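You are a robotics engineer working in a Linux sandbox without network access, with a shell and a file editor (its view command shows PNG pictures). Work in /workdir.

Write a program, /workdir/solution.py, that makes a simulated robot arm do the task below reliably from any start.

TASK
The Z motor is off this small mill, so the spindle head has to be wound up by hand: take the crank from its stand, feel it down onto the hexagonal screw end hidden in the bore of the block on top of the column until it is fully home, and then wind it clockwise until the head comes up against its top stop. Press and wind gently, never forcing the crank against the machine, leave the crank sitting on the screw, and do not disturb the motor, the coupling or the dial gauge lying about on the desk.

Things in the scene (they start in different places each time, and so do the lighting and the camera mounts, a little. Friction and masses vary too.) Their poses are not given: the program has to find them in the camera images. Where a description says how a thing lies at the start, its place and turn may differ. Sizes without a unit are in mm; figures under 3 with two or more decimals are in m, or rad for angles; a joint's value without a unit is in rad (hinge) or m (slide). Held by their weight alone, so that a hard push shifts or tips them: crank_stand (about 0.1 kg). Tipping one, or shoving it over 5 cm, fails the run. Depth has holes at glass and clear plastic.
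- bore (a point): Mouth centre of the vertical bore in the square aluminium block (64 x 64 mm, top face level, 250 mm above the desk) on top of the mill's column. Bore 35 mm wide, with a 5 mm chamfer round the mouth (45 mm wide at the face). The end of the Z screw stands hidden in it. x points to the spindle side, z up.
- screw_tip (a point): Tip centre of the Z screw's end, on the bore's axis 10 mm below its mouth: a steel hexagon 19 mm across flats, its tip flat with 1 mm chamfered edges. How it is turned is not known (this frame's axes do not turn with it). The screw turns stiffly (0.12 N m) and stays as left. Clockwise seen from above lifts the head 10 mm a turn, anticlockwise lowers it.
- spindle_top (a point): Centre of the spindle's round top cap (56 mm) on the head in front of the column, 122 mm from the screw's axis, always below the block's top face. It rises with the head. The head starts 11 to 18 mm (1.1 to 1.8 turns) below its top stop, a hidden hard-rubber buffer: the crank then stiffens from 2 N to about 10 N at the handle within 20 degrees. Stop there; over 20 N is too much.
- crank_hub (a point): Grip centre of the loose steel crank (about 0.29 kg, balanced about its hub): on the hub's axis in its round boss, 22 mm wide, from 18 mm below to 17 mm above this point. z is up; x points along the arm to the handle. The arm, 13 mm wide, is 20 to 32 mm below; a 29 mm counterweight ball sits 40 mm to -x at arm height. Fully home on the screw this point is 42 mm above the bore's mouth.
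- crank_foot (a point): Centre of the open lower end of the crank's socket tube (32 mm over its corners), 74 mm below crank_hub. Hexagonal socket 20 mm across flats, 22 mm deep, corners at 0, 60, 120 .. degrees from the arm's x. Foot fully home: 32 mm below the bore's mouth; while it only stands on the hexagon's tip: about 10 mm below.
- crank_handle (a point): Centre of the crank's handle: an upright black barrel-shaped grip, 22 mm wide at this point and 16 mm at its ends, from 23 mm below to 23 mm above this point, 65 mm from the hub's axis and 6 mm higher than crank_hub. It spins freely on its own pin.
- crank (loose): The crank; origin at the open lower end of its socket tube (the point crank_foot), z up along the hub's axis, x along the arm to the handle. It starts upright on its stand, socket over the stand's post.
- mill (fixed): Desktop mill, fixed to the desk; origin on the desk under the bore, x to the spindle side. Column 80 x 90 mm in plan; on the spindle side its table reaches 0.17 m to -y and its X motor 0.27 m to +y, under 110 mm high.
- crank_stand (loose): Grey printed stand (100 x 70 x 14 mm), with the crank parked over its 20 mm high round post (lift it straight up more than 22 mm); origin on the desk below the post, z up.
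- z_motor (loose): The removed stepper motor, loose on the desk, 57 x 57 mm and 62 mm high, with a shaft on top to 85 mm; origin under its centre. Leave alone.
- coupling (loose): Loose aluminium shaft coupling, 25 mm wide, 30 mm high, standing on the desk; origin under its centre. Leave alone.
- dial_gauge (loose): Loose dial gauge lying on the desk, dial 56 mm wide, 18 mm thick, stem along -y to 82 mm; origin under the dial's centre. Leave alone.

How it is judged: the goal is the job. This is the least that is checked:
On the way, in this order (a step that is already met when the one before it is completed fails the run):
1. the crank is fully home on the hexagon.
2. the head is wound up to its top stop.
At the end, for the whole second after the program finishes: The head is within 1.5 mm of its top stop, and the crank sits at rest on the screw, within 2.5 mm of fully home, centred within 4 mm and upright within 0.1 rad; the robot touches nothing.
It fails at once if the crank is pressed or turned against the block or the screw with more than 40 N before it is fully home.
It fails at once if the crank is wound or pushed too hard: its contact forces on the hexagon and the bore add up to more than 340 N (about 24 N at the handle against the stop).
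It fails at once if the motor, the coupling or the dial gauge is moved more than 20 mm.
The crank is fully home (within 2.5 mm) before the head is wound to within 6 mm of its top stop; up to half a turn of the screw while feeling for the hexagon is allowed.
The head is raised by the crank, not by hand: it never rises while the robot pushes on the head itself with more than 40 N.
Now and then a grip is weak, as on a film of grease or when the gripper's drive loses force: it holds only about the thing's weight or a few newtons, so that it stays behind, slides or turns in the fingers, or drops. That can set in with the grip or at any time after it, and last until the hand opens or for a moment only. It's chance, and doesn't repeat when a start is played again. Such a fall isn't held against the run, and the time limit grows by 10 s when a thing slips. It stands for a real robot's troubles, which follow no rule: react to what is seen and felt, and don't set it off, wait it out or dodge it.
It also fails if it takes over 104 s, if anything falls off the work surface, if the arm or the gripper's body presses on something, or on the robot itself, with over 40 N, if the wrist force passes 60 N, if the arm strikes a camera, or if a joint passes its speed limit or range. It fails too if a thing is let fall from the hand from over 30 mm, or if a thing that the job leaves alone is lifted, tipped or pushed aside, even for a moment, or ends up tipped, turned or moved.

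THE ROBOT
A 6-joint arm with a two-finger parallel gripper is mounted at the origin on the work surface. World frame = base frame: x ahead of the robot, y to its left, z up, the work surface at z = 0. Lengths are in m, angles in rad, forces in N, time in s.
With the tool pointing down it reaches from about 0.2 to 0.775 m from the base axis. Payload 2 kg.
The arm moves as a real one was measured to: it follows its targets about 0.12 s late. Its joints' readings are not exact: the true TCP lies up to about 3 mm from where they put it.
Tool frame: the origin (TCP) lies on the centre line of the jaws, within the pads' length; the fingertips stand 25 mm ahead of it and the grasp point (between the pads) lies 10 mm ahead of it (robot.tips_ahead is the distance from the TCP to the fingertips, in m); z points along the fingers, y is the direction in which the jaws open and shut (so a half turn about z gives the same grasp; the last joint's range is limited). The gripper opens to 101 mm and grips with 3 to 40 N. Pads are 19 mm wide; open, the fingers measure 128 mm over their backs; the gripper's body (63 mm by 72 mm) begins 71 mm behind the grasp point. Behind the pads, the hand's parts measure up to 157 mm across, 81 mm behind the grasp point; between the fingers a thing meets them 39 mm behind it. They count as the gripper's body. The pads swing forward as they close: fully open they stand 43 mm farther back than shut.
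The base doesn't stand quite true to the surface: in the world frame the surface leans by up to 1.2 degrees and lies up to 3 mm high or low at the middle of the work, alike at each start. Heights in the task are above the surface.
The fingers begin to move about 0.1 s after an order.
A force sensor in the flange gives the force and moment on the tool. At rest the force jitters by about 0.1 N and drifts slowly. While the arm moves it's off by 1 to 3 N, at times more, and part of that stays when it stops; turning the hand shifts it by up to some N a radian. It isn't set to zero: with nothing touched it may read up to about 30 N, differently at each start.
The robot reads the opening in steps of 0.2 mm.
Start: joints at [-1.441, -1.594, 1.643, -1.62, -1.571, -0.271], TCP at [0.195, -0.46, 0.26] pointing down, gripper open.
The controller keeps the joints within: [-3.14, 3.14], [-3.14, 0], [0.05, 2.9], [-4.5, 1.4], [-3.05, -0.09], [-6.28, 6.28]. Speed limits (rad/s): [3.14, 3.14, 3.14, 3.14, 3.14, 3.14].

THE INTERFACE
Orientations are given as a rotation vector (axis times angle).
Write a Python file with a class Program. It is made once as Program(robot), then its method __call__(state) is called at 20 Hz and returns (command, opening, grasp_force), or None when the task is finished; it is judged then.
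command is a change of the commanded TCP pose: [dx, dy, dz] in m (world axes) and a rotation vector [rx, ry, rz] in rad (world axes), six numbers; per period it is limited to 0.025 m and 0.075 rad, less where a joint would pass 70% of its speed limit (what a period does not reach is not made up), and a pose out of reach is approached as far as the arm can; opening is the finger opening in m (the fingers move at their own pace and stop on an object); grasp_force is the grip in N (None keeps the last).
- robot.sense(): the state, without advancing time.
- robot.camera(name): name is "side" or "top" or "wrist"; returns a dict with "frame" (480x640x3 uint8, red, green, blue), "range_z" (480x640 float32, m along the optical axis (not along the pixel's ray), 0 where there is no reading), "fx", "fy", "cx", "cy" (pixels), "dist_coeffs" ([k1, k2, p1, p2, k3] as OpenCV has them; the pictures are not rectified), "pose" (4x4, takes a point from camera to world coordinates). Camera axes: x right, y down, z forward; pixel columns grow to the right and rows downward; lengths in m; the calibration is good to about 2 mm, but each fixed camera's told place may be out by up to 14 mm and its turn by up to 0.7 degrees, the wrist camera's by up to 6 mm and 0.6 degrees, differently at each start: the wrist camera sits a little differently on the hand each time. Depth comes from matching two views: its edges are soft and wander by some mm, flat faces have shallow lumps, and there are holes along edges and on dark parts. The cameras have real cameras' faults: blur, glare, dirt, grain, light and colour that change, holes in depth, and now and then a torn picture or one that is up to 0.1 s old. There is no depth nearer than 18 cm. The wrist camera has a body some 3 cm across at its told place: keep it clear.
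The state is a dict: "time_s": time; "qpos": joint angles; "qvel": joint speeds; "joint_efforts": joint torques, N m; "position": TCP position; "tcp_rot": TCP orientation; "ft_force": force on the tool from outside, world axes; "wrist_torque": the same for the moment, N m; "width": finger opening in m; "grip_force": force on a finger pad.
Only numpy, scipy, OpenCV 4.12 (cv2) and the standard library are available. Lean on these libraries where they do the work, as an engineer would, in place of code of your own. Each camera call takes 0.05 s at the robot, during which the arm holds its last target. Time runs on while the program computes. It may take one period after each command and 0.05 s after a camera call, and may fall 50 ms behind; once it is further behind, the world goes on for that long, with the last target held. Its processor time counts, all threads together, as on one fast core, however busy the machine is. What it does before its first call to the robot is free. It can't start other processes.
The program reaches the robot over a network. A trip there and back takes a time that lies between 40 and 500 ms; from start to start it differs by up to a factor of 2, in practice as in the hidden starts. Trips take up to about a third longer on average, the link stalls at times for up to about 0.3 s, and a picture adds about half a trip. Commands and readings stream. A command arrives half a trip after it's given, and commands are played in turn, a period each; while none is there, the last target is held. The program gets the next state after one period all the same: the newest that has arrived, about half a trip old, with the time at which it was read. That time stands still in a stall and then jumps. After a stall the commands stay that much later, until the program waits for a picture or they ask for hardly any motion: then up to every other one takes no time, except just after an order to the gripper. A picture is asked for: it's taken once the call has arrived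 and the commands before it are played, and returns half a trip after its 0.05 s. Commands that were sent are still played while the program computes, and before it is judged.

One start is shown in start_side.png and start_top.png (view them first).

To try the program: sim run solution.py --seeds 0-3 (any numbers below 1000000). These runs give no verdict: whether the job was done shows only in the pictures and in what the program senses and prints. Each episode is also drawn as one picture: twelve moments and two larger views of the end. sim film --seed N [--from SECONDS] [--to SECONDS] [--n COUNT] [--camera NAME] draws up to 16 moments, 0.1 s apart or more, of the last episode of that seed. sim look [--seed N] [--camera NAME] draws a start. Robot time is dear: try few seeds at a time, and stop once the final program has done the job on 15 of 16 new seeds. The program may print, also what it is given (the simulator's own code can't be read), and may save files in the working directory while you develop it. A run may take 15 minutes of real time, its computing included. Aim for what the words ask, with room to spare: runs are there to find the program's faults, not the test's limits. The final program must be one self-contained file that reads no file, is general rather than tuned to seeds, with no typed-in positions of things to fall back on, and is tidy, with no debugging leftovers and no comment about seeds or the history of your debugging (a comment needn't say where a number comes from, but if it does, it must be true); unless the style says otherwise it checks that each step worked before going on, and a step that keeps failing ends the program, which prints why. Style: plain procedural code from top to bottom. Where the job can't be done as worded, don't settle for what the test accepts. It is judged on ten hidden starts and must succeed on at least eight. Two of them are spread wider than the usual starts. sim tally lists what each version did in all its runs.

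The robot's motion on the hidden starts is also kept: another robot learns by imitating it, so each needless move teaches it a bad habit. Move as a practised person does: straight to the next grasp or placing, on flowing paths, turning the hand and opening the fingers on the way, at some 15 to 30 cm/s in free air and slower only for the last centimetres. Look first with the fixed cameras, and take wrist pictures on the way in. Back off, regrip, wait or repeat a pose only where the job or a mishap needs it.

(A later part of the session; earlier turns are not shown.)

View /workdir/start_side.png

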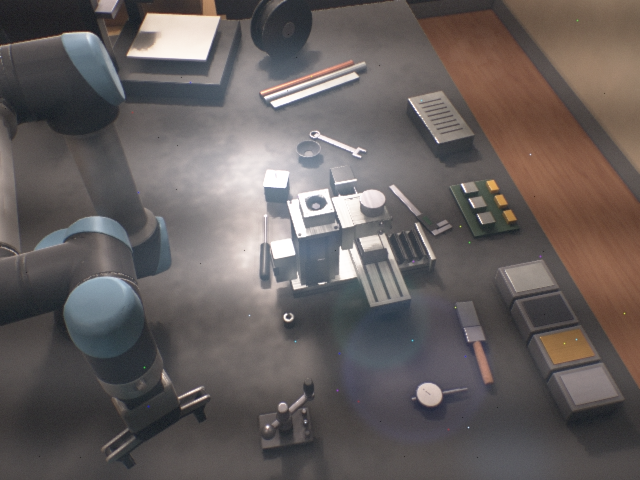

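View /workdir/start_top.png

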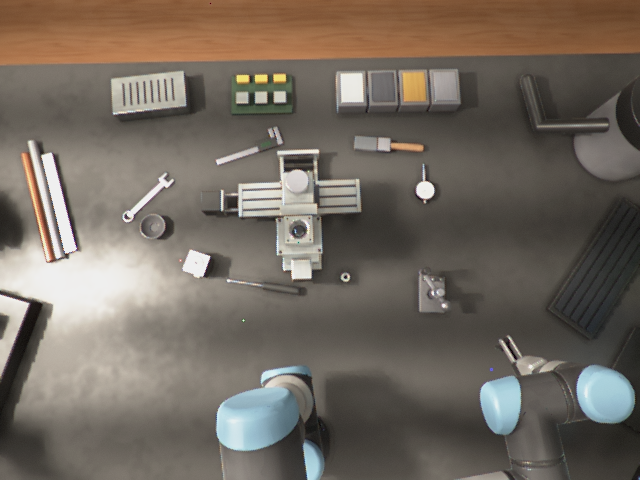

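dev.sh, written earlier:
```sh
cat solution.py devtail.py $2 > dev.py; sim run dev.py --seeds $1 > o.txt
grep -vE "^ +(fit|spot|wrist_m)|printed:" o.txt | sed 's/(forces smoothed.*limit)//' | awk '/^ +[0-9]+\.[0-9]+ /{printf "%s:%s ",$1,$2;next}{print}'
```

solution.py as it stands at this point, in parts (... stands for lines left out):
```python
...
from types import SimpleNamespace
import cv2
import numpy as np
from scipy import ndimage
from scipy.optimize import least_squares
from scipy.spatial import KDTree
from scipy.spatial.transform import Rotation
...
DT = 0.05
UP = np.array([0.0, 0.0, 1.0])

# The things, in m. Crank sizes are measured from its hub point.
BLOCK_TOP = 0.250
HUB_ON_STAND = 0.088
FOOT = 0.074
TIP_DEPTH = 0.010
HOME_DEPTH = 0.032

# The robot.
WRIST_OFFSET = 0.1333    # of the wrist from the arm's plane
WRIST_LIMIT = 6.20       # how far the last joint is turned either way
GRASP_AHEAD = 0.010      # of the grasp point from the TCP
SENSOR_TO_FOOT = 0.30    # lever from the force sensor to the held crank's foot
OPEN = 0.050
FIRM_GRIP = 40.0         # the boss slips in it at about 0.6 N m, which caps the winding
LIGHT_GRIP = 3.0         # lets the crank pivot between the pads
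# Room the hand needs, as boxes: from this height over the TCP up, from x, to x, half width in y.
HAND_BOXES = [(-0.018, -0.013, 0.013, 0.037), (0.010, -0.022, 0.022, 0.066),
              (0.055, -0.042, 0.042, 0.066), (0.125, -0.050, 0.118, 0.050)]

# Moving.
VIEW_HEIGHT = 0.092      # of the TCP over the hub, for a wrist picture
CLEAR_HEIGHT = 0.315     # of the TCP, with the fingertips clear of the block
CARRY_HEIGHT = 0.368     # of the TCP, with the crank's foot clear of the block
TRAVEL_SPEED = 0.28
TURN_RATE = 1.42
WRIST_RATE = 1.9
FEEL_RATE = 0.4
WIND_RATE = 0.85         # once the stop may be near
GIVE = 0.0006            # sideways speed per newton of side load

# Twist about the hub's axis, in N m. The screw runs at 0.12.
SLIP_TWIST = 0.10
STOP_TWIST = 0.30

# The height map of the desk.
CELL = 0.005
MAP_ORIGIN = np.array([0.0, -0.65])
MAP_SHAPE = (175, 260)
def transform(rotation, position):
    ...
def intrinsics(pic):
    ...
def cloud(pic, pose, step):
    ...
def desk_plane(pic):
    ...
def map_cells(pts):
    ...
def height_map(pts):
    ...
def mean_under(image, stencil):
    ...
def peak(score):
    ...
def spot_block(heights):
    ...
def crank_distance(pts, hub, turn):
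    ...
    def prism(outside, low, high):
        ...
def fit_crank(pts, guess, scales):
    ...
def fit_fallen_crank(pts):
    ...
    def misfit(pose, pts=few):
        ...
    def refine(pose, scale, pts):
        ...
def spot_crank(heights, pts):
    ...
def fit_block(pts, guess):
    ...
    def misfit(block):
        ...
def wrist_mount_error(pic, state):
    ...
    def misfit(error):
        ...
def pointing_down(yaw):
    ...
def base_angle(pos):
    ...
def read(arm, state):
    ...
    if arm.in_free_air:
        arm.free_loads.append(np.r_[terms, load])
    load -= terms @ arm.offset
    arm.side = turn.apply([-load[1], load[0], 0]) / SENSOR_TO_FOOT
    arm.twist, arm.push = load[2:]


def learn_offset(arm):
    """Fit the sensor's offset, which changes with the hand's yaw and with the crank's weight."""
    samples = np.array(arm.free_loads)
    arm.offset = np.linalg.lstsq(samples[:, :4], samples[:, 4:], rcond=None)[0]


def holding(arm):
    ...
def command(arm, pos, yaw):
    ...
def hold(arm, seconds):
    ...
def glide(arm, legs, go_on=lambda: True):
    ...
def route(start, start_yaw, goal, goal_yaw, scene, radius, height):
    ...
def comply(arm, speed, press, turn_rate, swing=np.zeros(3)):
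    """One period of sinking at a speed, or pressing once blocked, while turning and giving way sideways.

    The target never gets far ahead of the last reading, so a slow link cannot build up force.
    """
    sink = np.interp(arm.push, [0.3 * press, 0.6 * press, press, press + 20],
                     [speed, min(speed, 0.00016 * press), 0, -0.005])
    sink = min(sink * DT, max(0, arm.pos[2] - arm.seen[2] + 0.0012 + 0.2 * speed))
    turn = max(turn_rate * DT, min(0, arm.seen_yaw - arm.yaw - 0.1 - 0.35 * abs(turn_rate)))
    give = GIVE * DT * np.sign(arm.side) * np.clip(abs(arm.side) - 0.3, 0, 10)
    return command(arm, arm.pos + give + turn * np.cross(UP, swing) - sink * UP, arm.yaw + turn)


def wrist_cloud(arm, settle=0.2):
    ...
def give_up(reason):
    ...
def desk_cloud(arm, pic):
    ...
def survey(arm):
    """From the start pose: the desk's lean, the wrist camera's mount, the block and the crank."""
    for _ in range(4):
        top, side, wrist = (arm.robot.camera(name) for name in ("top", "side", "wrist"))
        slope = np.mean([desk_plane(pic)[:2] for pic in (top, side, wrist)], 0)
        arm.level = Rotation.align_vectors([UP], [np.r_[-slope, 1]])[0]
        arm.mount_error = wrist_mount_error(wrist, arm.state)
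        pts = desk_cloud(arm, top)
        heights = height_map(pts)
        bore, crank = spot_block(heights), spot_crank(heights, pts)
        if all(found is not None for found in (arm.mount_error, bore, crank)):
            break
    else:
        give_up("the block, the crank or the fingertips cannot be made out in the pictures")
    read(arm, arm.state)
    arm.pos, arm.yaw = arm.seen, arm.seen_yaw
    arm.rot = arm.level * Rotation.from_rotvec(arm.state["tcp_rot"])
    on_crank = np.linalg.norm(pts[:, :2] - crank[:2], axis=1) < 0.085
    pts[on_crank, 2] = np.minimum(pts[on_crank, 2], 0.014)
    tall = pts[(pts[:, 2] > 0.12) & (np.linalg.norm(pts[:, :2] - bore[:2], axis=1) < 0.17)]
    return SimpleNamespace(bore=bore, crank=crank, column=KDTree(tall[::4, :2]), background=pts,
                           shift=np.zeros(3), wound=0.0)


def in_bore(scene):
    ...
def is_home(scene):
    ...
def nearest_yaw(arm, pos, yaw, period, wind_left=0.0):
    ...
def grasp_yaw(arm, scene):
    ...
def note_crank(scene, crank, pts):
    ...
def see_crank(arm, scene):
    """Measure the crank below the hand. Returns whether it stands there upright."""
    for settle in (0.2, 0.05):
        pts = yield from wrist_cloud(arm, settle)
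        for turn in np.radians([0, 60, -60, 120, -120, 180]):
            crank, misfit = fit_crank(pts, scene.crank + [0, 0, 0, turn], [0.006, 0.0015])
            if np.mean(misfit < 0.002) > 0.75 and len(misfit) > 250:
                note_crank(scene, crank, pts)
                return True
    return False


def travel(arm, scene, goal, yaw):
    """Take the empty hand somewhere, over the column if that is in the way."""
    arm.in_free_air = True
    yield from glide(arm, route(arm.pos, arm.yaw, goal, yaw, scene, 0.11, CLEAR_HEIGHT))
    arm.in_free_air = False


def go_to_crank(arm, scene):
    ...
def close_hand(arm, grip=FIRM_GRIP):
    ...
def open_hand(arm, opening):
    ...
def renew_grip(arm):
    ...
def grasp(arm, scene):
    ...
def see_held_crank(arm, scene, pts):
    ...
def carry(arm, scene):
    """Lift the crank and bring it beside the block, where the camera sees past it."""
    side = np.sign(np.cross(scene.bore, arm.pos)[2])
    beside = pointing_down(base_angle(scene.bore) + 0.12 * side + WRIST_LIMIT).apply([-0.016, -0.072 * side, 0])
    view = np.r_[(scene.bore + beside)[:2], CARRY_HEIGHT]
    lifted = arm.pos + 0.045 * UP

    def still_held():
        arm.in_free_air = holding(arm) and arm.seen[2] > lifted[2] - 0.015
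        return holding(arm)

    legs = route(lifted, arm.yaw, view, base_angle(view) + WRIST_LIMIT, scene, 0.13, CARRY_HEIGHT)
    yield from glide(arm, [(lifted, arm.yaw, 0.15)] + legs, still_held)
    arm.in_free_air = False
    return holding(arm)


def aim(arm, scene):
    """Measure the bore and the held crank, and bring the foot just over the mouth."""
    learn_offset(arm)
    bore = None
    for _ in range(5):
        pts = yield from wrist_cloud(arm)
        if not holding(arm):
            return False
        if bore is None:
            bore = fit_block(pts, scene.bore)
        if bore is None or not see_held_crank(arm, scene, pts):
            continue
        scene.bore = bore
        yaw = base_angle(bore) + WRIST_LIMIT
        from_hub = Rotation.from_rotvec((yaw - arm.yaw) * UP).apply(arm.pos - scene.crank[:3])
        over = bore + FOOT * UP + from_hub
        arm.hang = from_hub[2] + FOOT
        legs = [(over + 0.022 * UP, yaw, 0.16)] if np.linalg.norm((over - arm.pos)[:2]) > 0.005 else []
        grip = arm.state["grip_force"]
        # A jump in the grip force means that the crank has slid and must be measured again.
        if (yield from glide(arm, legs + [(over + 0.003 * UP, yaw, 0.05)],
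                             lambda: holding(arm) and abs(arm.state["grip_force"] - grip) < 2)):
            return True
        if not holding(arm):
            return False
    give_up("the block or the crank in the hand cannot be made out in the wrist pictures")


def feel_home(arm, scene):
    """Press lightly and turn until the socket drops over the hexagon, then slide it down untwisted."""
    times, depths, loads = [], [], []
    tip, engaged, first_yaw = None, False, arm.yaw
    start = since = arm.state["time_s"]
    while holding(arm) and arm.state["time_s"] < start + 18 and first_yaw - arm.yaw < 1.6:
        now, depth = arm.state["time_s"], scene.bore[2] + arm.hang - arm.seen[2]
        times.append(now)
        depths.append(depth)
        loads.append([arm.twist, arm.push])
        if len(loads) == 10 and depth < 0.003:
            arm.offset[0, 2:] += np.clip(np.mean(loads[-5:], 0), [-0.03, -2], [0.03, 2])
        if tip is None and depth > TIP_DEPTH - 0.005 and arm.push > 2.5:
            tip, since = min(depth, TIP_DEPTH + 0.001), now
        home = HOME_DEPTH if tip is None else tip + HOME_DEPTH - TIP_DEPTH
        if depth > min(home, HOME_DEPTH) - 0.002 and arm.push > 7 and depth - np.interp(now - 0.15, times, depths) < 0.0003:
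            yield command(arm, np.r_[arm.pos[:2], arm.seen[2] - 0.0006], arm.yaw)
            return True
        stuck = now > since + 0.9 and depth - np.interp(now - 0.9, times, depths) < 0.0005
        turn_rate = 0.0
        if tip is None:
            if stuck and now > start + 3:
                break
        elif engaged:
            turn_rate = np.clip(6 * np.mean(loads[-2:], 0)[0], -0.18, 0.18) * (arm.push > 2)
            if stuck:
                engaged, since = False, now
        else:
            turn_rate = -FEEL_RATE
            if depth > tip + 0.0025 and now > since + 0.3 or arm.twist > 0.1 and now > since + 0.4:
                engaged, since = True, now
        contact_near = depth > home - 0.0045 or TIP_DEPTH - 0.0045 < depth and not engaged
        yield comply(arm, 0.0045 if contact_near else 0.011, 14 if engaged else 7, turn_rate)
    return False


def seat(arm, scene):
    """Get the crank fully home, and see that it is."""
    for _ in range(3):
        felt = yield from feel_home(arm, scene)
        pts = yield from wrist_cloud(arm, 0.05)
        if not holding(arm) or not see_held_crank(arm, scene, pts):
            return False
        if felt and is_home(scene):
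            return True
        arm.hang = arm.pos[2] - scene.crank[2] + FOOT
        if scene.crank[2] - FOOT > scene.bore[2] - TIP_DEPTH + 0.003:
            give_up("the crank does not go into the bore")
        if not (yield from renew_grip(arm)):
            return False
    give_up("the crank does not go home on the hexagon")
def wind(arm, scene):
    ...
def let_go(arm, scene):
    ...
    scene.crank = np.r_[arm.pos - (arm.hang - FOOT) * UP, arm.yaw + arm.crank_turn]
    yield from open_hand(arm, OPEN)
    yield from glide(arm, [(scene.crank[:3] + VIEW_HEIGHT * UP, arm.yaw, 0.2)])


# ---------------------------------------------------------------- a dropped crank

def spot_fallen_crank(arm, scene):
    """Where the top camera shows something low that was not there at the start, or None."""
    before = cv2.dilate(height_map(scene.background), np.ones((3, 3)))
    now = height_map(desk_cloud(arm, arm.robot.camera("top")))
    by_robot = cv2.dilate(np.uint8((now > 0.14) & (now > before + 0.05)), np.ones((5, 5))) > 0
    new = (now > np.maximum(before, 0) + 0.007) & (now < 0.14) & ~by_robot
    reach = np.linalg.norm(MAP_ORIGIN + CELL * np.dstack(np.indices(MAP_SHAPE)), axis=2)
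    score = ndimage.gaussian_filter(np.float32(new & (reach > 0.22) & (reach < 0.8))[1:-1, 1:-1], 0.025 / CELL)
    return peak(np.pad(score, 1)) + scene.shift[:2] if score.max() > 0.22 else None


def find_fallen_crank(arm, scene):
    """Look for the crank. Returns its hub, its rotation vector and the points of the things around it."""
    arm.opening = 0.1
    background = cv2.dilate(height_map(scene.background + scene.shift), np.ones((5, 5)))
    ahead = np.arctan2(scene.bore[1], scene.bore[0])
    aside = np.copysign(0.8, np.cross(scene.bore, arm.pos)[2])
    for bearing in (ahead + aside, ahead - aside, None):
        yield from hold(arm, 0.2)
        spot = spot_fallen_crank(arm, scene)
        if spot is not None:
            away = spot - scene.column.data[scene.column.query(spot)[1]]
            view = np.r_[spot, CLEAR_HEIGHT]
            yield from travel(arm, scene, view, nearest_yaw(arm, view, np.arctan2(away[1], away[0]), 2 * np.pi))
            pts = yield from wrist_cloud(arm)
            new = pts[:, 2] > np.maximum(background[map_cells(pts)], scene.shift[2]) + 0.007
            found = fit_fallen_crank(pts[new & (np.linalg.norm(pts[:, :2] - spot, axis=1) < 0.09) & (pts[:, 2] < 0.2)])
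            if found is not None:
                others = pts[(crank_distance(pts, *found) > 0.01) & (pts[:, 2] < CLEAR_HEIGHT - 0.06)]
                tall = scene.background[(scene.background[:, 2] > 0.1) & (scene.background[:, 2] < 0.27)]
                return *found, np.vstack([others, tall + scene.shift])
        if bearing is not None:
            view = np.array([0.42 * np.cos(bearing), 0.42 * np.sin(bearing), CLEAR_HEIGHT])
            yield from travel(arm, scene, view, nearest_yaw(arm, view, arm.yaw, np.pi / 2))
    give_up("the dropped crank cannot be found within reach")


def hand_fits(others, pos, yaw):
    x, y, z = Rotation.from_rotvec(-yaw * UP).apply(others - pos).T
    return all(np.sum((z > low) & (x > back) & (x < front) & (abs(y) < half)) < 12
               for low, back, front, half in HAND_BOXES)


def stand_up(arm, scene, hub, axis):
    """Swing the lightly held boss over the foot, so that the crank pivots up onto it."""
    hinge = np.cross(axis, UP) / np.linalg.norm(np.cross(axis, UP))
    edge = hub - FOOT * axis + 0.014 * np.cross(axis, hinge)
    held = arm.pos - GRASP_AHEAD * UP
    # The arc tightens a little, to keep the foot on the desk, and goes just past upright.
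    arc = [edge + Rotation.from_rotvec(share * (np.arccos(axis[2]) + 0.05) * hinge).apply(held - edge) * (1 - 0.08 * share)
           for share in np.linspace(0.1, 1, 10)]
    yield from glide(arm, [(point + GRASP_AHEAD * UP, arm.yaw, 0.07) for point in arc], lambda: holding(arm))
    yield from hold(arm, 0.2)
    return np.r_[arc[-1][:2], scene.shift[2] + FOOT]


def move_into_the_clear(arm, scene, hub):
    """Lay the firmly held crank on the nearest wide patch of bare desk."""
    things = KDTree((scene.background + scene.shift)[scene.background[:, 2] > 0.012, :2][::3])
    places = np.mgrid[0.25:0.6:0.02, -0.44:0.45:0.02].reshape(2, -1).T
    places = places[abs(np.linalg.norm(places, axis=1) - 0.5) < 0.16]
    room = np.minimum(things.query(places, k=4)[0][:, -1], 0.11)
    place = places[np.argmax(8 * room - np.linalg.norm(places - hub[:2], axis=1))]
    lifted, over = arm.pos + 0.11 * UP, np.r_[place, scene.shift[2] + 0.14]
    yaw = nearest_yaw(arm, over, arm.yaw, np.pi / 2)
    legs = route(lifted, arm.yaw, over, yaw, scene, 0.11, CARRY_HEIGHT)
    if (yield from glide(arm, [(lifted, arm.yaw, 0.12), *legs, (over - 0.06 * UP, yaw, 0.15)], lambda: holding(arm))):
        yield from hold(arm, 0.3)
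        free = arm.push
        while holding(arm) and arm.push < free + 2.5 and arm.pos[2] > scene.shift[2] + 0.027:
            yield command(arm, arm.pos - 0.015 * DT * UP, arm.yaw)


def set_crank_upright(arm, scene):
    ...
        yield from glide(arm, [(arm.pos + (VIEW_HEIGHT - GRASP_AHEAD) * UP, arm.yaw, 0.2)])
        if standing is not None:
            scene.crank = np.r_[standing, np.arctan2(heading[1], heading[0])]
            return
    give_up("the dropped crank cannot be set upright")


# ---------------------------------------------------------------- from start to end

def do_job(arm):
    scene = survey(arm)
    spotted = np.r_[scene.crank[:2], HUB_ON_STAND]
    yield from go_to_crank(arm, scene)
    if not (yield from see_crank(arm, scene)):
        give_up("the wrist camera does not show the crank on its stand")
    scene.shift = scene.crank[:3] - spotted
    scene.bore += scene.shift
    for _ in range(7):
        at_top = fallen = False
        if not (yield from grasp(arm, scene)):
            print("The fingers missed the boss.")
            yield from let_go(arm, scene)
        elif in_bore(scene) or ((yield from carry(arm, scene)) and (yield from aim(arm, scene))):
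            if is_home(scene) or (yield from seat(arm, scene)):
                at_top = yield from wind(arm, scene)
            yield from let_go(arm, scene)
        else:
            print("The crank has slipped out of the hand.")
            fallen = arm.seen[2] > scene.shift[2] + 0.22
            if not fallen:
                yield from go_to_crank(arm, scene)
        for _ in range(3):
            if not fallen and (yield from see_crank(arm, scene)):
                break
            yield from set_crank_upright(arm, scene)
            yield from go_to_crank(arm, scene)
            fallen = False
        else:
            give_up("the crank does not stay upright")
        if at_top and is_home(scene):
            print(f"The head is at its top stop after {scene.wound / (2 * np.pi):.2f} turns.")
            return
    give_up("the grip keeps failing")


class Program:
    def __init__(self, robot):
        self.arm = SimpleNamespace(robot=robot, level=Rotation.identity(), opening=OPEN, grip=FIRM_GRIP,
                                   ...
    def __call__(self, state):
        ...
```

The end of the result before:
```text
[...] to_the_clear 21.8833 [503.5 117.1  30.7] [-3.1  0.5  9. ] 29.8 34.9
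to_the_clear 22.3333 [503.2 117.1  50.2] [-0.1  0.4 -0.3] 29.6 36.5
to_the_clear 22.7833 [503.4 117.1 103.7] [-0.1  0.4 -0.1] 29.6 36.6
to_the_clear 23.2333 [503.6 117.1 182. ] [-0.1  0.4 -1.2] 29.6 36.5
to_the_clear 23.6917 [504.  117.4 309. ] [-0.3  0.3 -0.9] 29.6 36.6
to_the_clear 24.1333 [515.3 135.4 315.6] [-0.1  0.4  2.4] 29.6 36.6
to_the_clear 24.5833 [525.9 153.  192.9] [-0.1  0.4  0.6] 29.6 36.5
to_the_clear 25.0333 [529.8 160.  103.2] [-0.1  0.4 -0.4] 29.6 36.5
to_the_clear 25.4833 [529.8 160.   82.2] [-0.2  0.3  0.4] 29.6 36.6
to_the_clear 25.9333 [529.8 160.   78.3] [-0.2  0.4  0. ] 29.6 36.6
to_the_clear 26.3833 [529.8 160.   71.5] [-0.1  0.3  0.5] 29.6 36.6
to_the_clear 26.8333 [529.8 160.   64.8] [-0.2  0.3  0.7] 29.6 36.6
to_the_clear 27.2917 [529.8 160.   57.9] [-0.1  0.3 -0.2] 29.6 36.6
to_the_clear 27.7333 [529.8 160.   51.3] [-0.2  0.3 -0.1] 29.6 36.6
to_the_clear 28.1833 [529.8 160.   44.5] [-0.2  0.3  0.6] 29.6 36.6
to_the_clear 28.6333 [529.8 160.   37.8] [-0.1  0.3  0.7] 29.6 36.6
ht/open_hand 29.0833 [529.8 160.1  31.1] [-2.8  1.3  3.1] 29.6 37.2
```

```bash
cd /workdir; python3 - <<'E'
p=open('solution.py').read()
def rep(a,b):
    global p
    assert p.count(a)==1,a
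    p=p.replace(a,b)
def between(a,b,new):
    global p
    i=p.index(a);j=p.index(b,i);p=p[:i]+new+p[j:]
between("def feel_home","def seat",'''def feel_home(arm, scene):
    """Feel the socket down onto the hexagon. Returns whether it has gone down to a firm end.

    The socket's mouth is tapered and wedges if pressed hard while out of line. So it is pressed
    lightly and turned, the other way whenever it drags the screw. Past the taper it is kept untwisted.
    """
    times, depths, loads = [], [], []
    way, lifts, first_yaw = 0, 0, arm.yaw
    start = since = arm.state["time_s"]
    while holding(arm) and arm.state["time_s"] < start + 18 and first_yaw - arm.yaw < 1.6:
        now, depth = arm.state["time_s"], scene.bore[2] + arm.hang - arm.seen[2]
        times.append(now)
        depths.append(depth)
        loads.append([arm.twist, arm.push])
        twist = np.mean(loads[-2:], 0)[0]
        if len(loads) == 10 and depth < 0.003:    # nothing is touched yet
            arm.offset[0, 2:] += np.clip(np.mean(loads[-5:], 0), [-0.03, -2], [0.03, 2])

        at_end = depth > HOME_DEPTH - 0.002 and arm.push > 7 and depth - np.interp(now - 0.15, times, depths) < 0.0003
        stuck = now > since + 1.5 and depth - np.interp(now - 1.5, times, depths) < 0.0005
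        if at_end or (stuck and depth > HOME_DEPTH - 0.008):
            yield command(arm, np.r_[arm.pos[:2], arm.seen[2] - 0.0006], arm.yaw)
            return True
        if stuck:
            if lifts == 3:
                break
            yield from glide(arm, [(np.r_[arm.pos[:2], arm.seen[2] + 0.002], arm.yaw, 0.02)])
            lifts, since = lifts + 1, arm.state["time_s"]
            continue

        if depth > TAPER_DEPTH:
            turn_rate = np.clip(6 * twist, -0.18, 0.18) if arm.push > 2 else 0.0
            yield comply(arm, 0.0045 if depth > HOME_DEPTH - 0.004 else 0.010, 11, turn_rate)
        else:
            if abs(twist) > DRAG_TWIST:
                way = np.sign(twist)
            elif way == 0 and arm.push > 2 and depth > TIP_DEPTH - 0.004:
                way = -1
            if base_angle(arm.pos) - arm.yaw < 0.02 - WRIST_LIMIT:
                way = -1
            rubbing = arm.push > 1.5 or abs(twist) > 0.04
            yield comply(arm, 0.0045 if depth > TIP_DEPTH - 0.004 else 0.010, 5.5, way * FEEL_RATE * (1 if rubbing else 0.3))
    return False


''')
rep("""    sink = np.interp(arm.push, [0.3 * press, 0.6 * press, press, press + 20],
                     [speed, min(speed, 0.00016 * press), 0, -0.005])""","""    sink = np.interp(arm.push, [0.25 * press, 0.6 * press, press, press + 20],
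                     [speed, min(speed, 0.00014 * press), 0, -0.005])""")
rep("+ 0.0012 + 0.2 * speed","+ 0.0008 + 0.2 * speed")
rep("HOME_DEPTH = 0.032\n","TAPER_DEPTH = 0.016      # of the foot in the bore, once the hexagon is past the socket's tapered mouth\nHOME_DEPTH = 0.032\n")
rep("SLIP_TWIST = ","DRAG_TWIST = 0.08\nSLIP_TWIST = ")
rep("GRASP_AHEAD = ","WRIST_BACK = 5.85        # how far back it is for feeling, which may go either way\nGRASP_AHEAD = ")
rep("0.12 * side + WRIST_LIMIT)","0.12 * side + WRIST_BACK)")
rep("base_angle(view) + WRIST_LIMIT,","base_angle(view) + WRIST_BACK,")
rep("yaw = base_angle(bore) + WRIST_LIMIT","yaw = base_angle(bore) + WRIST_BACK")
rep("    learn_offset(arm)\n    bore = None","    bore = None")
rep("""    arm.in_free_air = False
    return holding(arm)
""","""    arm.in_free_air = False
    learn_offset(arm)
    return holding(arm)
""")
rep("np.mean(misfit < 0.002) > 0.75 and","np.mean(misfit < 0.002) > (0.55 if in_bore(scene) else 0.7) and")
rep("LIGHT_GRIP = 3.0 ","LIGHT_GRIP = 3.5 ")
between("def spot_fallen_crank","def hand_fits",'''def spot_fallen_crank(arm, scene):
    """Where the top camera shows something low that was not there at the start, or None."""
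    before = cv2.dilate(height_map(scene.background), np.ones((3, 3)))
    now = height_map(desk_cloud(arm, arm.robot.camera("top")))
    cells = MAP_ORIGIN + CELL * np.dstack(np.indices(MAP_SHAPE))
    before[np.linalg.norm(cells - scene.stand, axis=2) < 0.06] = 0.022
    by_robot = cv2.dilate(np.uint8((now > 0.14) & (now > before + 0.05)), np.ones((5, 5))) > 0
    in_reach = abs(np.linalg.norm(cells, axis=2) - 0.51) < 0.29
    new = (before > -0.5) & (now > np.maximum(before, 0) + 0.007) & (now < 0.14) & in_reach & ~by_robot
    score = ndimage.gaussian_filter(np.float32(np.pad(new[1:-1, 1:-1], 1)), 0.025 / CELL)
    return peak(score) + scene.shift[:2] if score.max() > 0.2 else None


def see_fallen_crank(arm, scene, spot):
    """Look down on a spot. Returns the crank's hub, its rotation vector and the points around it, or None."""
    away = spot - scene.column.data[scene.column.query(spot)[1]]
    view = np.r_[spot, CLEAR_HEIGHT]
    facing = arm.yaw if np.linalg.norm(away) > 0.1 else np.arctan2(away[1], away[0])
    yield from travel(arm, scene, view, nearest_yaw(arm, view, facing, 2 * np.pi))
    pts = yield from wrist_cloud(arm)
    background = scene.background + scene.shift
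    before = np.maximum(cv2.dilate(height_map(background), np.ones((5, 5))), scene.shift[2])
    new = (pts[:, 2] > before[map_cells(pts)] + 0.007) & (pts[:, 2] < 0.2)
    found = fit_fallen_crank(pts[new & (np.linalg.norm(pts[:, :2] - spot, axis=1) < 0.1)])
    if found is None:
        return None
    others = np.vstack([pts[crank_distance(pts, *found) > 0.01], background[background[:, 2] > 0.1]])
    return *found, others[others[:, 2] < BLOCK_TOP + 0.015]


def find_fallen_crank(arm, scene, spot):
    """Look at a likely spot, if any, and else with the top camera, moving the arm out of its view as needed."""
    arm.opening = 0.1
    found = None if spot is None else (yield from see_fallen_crank(arm, scene, spot))
    ahead = np.arctan2(scene.bore[1], scene.bore[0])
    aside = np.copysign(0.8, np.cross(scene.bore, arm.pos)[2])
    for bearing in (None, ahead + aside, ahead - aside):
        if found is not None:
            break
        if bearing is not None:
            away = np.array([0.42 * np.cos(bearing), 0.42 * np.sin(bearing), CLEAR_HEIGHT])
            yield from travel(arm, scene, away, nearest_yaw(arm, away, arm.yaw, np.pi / 2))
        yield from hold(arm, 0.2)
        spot = spot_fallen_crank(arm, scene)
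        if spot is not None:
            found = yield from see_fallen_crank(arm, scene, spot)
    return found or give_up("the dropped crank cannot be found within reach")


''')
between("def move_into_the_clear","# ---------------------------------------------------------------- from start",'''def move_into_the_clear(arm, scene, hub, turn):
    """Lay the firmly held crank on a wide patch of bare desk nearby. Returns the place."""
    ends = hub + Rotation.from_rotvec(turn).apply([[0, 0, -FOOT], [-0.04, 0, -0.026], [0.065, 0, 0.02], [0, 0, 0.01]])
    middle = ends.mean(0)[:2]
    things = KDTree((scene.background + scene.shift)[scene.background[:, 2] > 0.012, :2][::3])
    places = np.mgrid[0.2:0.7:0.02, -0.44:0.45:0.02].reshape(2, -1).T
    places = places[abs(np.linalg.norm(places, axis=1) - 0.5) < 0.16]
    room = np.minimum(things.query(places, k=4)[0][:, -1], 0.10) + np.minimum(scene.column.query(places)[0], 0.15)
    place = places[np.argmax(8 * room - np.linalg.norm(places - middle, axis=1))]
    down = arm.pos + np.r_[place - middle, scene.shift[2] + 0.017 - ends[:, 2].min()]
    lifted, over = arm.pos + 0.11 * UP, down + 0.11 * UP
    yaw = nearest_yaw(arm, over, arm.yaw, np.pi / 2)
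    legs = route(lifted, arm.yaw, over, yaw, scene, min(0.11, 0.9 * scene.column.query(lifted[:2])[0]), CARRY_HEIGHT)
    yield from glide(arm, [(lifted, arm.yaw, 0.15), *legs, (down + 0.02 * UP, yaw, 0.15), (down, yaw, 0.04)],
                     lambda: holding(arm))
    yield from hold(arm, 0.1)
    return place


def set_crank_upright(arm, scene):
    """Find the dropped crank, stand it on its foot and measure it there."""
    spot = None
    for _ in range(5):
        hub, turn, others = yield from find_fallen_crank(arm, scene, spot)
        heading, _, axis = Rotation.from_rotvec(turn).as_matrix().T
        spot, upright = hub[:2], hub if axis[2] > 0.97 else None
        if upright is None:
            pos, yaw, by_boss = choose_grip(arm, scene, hub, axis, others)
            foot = hub - FOOT * axis
            can_pivot = (by_boss and foot[2] < scene.shift[2] + 0.022 and abs(heading[2]) < 0.35
                         and scene.column.query(foot[:2])[0] > 0.075 and hand_fits(others, foot + 0.07 * UP, yaw))
            arm.opening = 0.042
            yield from glide(arm, [(np.r_[pos[:2], CLEAR_HEIGHT - 0.02], yaw, TRAVEL_SPEED),
                                   (pos + 0.04 * UP, yaw, 0.22), (pos, yaw, 0.06)])
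            if (yield from close_hand(arm, LIGHT_GRIP if can_pivot else FIRM_GRIP)):
                if can_pivot:
                    upright = yield from stand_up(arm, scene, hub, axis)
                else:
                    spot = yield from move_into_the_clear(arm, scene, hub, turn)
            yield from open_hand(arm, 0.04)
            yield from glide(arm, [(arm.pos + (VIEW_HEIGHT - GRASP_AHEAD) * UP, arm.yaw, 0.2)])
        if upright is not None:
            scene.crank = np.r_[upright, np.arctan2(heading[1], heading[0])]
            yield from go_to_crank(arm, scene)
            if (yield from see_crank(arm, scene)):
                return
    give_up("the dropped crank cannot be set upright")


''')
rep('''def stand_up(''','''def choose_grip(arm, scene, hub, axis, others):
    """A grip from above on the lying crank's boss, or else on its tube: position, yaw, whether on the boss."""
    for along in (0.007, -0.055):
        pos = hub + along * axis + GRASP_AHEAD * UP
        pos[2] = max(pos[2], scene.shift[2] + 0.028)
        yaws = [nearest_yaw(arm, pos, np.arctan2(axis[1], axis[0]) + flip, 2 * np.pi) for flip in (0, np.pi)]
        for yaw in sorted(yaws, key=lambda y: abs(y - arm.yaw)):
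            if hand_fits(others, pos, yaw):
                return pos, yaw, along > 0
    give_up("the dropped crank lies where the hand cannot get at it")


def stand_up(''')
rep('''pivots up onto it."""''','''pivots up onto it. Returns its hub."""''')
rep("""    yield from glide(arm, [(point + GRASP_AHEAD * UP, arm.yaw, 0.07) for point in arc], lambda: holding(arm))
""","""    if not (yield from glide(arm, [(point + GRASP_AHEAD * UP, arm.yaw, 0.07) for point in arc], lambda: holding(arm))):
        return None
""")
between("def do_job","class Program",'''def do_job(arm):
    scene = survey(arm)
    yield from go_to_crank(arm, scene)
    if not (yield from see_crank(arm, scene)):
        give_up("the wrist camera does not show the crank on its stand")
    scene.shift = scene.crank[:3] - np.r_[scene.stand, HUB_ON_STAND]    # the top camera's error
    scene.bore += scene.shift

    for _ in range(7):
        at_top, in_sight = False, True
        if not (yield from grasp(arm, scene)):
            print("The fingers missed the boss.")
            yield from let_go(arm, scene)
        elif in_bore(scene) or ((yield from carry(arm, scene)) and (yield from aim(arm, scene))):
            if is_home(scene) or (yield from seat(arm, scene)):
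                at_top = yield from wind(arm, scene)
            yield from let_go(arm, scene)
        else:
            print("The crank has slipped out of the hand.")
            if np.linalg.norm((arm.seen - scene.bore)[:2]) < 0.03:
                scene.crank[:3] = scene.bore + (FOOT - TAPER_DEPTH) * UP
            in_sight = in_bore(scene) or arm.seen[2] < scene.shift[2] + 0.22
            if in_sight:
                yield from go_to_crank(arm, scene)

        if not (in_sight and (yield from see_crank(arm, scene))):
            yield from set_crank_upright(arm, scene)
        if at_top and is_home(scene):
            print(f"The head is at its top stop after {scene.wound / (2 * np.pi):.2f} turns.")
            return
    give_up("the grip keeps failing")


''')
rep("""background=pts,
                           shift""","""background=pts,
                           stand=crank[:2].copy(), shift""")
open('solution.py','w').write(p)
E
sh dev.sh 13,19,20,24,26,29,36,6 | grep -v drawn
```

```text
seed 13: ran (31.08 s, 0.38 s of it while the program computed)
  peaks : {'wrist_N': 12.62, 'joint_speed': 0.45}
0.00:go_to_crank/travel 4.53:see_crank 4.73:grasp 5.99:grasp/close_hand 6.59:carry 8.99:aim 10.72:seat/feel_home 16.32:seat       HUB over mouth 41.5 off 1.4 cap -19.8
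16.38:wind 28.04:let_go/open_hand 28.39:let_go 29.24:see_crank       HUB over mouth 41.9 off 1.8 cap None
    The head is at its top stop after 1.79 turns.
29.44:     SUM 65334 seat push 7.4 side 2.1 | wind twist med 0.19 max 0.59 side 3.1 push 12.6 q6 5.56
seed 19: ran (33.12 s, 0.47 s of it while the program computed)
  peaks : {'wrist_N': 12.0, 'joint_speed': 0.45}
0.00:go_to_crank/travel 4.65:see_crank 4.85:grasp 6.13:grasp/close_hand 6.72:carry 9.23:aim 11.01:seat/feel_home 20.41:seat       HUB over mouth 41.7 off 2.3 cap -17.8
20.45:wind 30.03:let_go/open_hand 30.38:let_go 31.23:see_crank       HUB over mouth 41.8 off 3.8 cap -3.1
    The head is at its top stop after 1.53 turns.
31.43:     SUM bfbd6 seat push 9.8 side 4.6 | wind twist med 0.18 max 0.65 side 3.1 push 12.1 q6 4.76
seed 20: ran (32.14 s, 0.4 s of it while the program computed)
  peaks : {'wrist_N': 12.6, 'joint_speed': 0.45}
0.00:go_to_crank/travel 5.29:see_crank 5.50:grasp 6.71:grasp/close_hand 7.27:carry 9.42:aim 11.04:seat/feel_home 17.39:seat       HUB over mouth 41.8 off 0.9 cap -20.6
17.44:wind 29.27:let_go/open_hand 29.57:let_go 30.37:see_crank       HUB over mouth 42.0 off 2.0 cap None
    The head is at its top stop after 1.82 turns.
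30.56:     SUM d7a63 seat push 10.3 side 2.7 | wind twist med 0.17 max 0.44 side 8.2 push 14.2 q6 6.18
seed 24: ran (31.86 s, 0.65 s of it while the program computed)
  peaks : {'wrist_N': 11.82, 'joint_speed': 0.51}
0.00:go_to_crank/travel 4.34:see_crank 4.54:grasp 5.80:grasp/close_hand 6.40:carry 10.00:aim 11.76:seat/feel_home 17.96:seat       HUB over mouth 41.4 off 0.6 cap -17.8
18.01:wind 28.77:let_go/open_hand 29.12:let_go 29.97:see_crank       HUB over mouth 41.4 off 1.7 cap -3.7
    The head is at its top stop after 1.66 turns.
30.17:     SUM e0914 seat push 9.2 side 1.9 | wind twist med 0.18 max 0.54 side 2.8 push 13.0 q6 4.28
seed 26: ran (26.45 s, 0.33 s of it while the program computed)
  peaks : {'wrist_N': 9.19, 'joint_speed': 0.45}
0.00:go_to_crank/travel 4.50:see_crank 4.70:grasp 5.93:grasp/close_hand 6.48:carry 8.72:aim 10.32:seat/feel_home 16.02:seat       HUB over mouth 41.4 off 1.0 cap -14.9
16.07:wind 23.46:let_go/open_hand 23.77:let_go 24.61:see_crank       HUB over mouth 42.0 off 0.6 cap -2.1
    The head is at its top stop after 1.25 turns.
24.81:     SUM 08e73 seat push 8.5 side 2.5 | wind twist med 0.20 max 0.60 side 4.4 push 11.9 q6 2.31
seed 29: ran (31.69 s, 0.64 s of it while the program computed)
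  peaks : {'wrist_N': 11.45, 'joint_speed': 0.57}
0.00:go_to_crank/travel 5.19:see_crank 5.40:grasp 6.62:grasp/close_hand 7.22:carry 9.32:aim 11.13:seat/feel_home 18.68:seat       HUB over mouth 41.1 off 1.8 cap -16.8
18.73:wind 28.66:let_go/open_hand 29.01:let_go 29.86:see_crank       HUB over mouth 41.5 off 3.6 cap -2.8
    The head is at its top stop after 1.58 turns.
30.06:     SUM 9069e seat push 9.1 side 3.4 | wind twist med 0.17 max 0.58 side 5.3 push 12.0 q6 4.37
seed 36: ran (31.09 s, 0.52 s of it while the program computed)
  peaks : {'wrist_N': 12.43, 'joint_speed': 0.59}
0.00:go_to_crank/travel 4.42:see_crank 4.62:grasp 5.75:grasp/close_hand 6.45:carry 8.95:aim 10.59:seat/feel_home 18.69:seat       HUB over mouth 41.7 off 1.3 cap -16.4
18.74:wind 28.16:let_go/open_hand 28.46:let_go 29.31:see_crank       HUB over mouth 41.6 off 2.9 cap -3.1
    The head is at its top stop after 1.51 turns.
29.51:     SUM d7ba7 seat push 11.9 side 3.5 | wind twist med 0.18 max 0.59 side 3.6 push 13.9 q6 4.22
seed 6: ran (35.58 s, 0.4 s of it while the program computed)
  peaks : {'wrist_N': 17.97, 'joint_speed': 0.45}
0.00:go_to_crank/travel 4.10:see_crank 4.29:grasp 5.59:grasp/close_hand 6.19:carry 9.19:aim 10.93:seat/feel_home 21.18:seat       HUB over mouth 41.3 off 0.9 cap -19.6
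21.23:wind 32.44:let_go/open_hand 32.84:let_go 33.68:see_crank       HUB over mouth 41.9 off 1.8 cap -4.8
    The head is at its top stop after 1.74 turns.
33.89:     SUM 990f6 seat push 11.0 side 2.9 | wind twist med 0.18 max 0.64 side 4.9 push 15.8 q6 5.62
8 run
```

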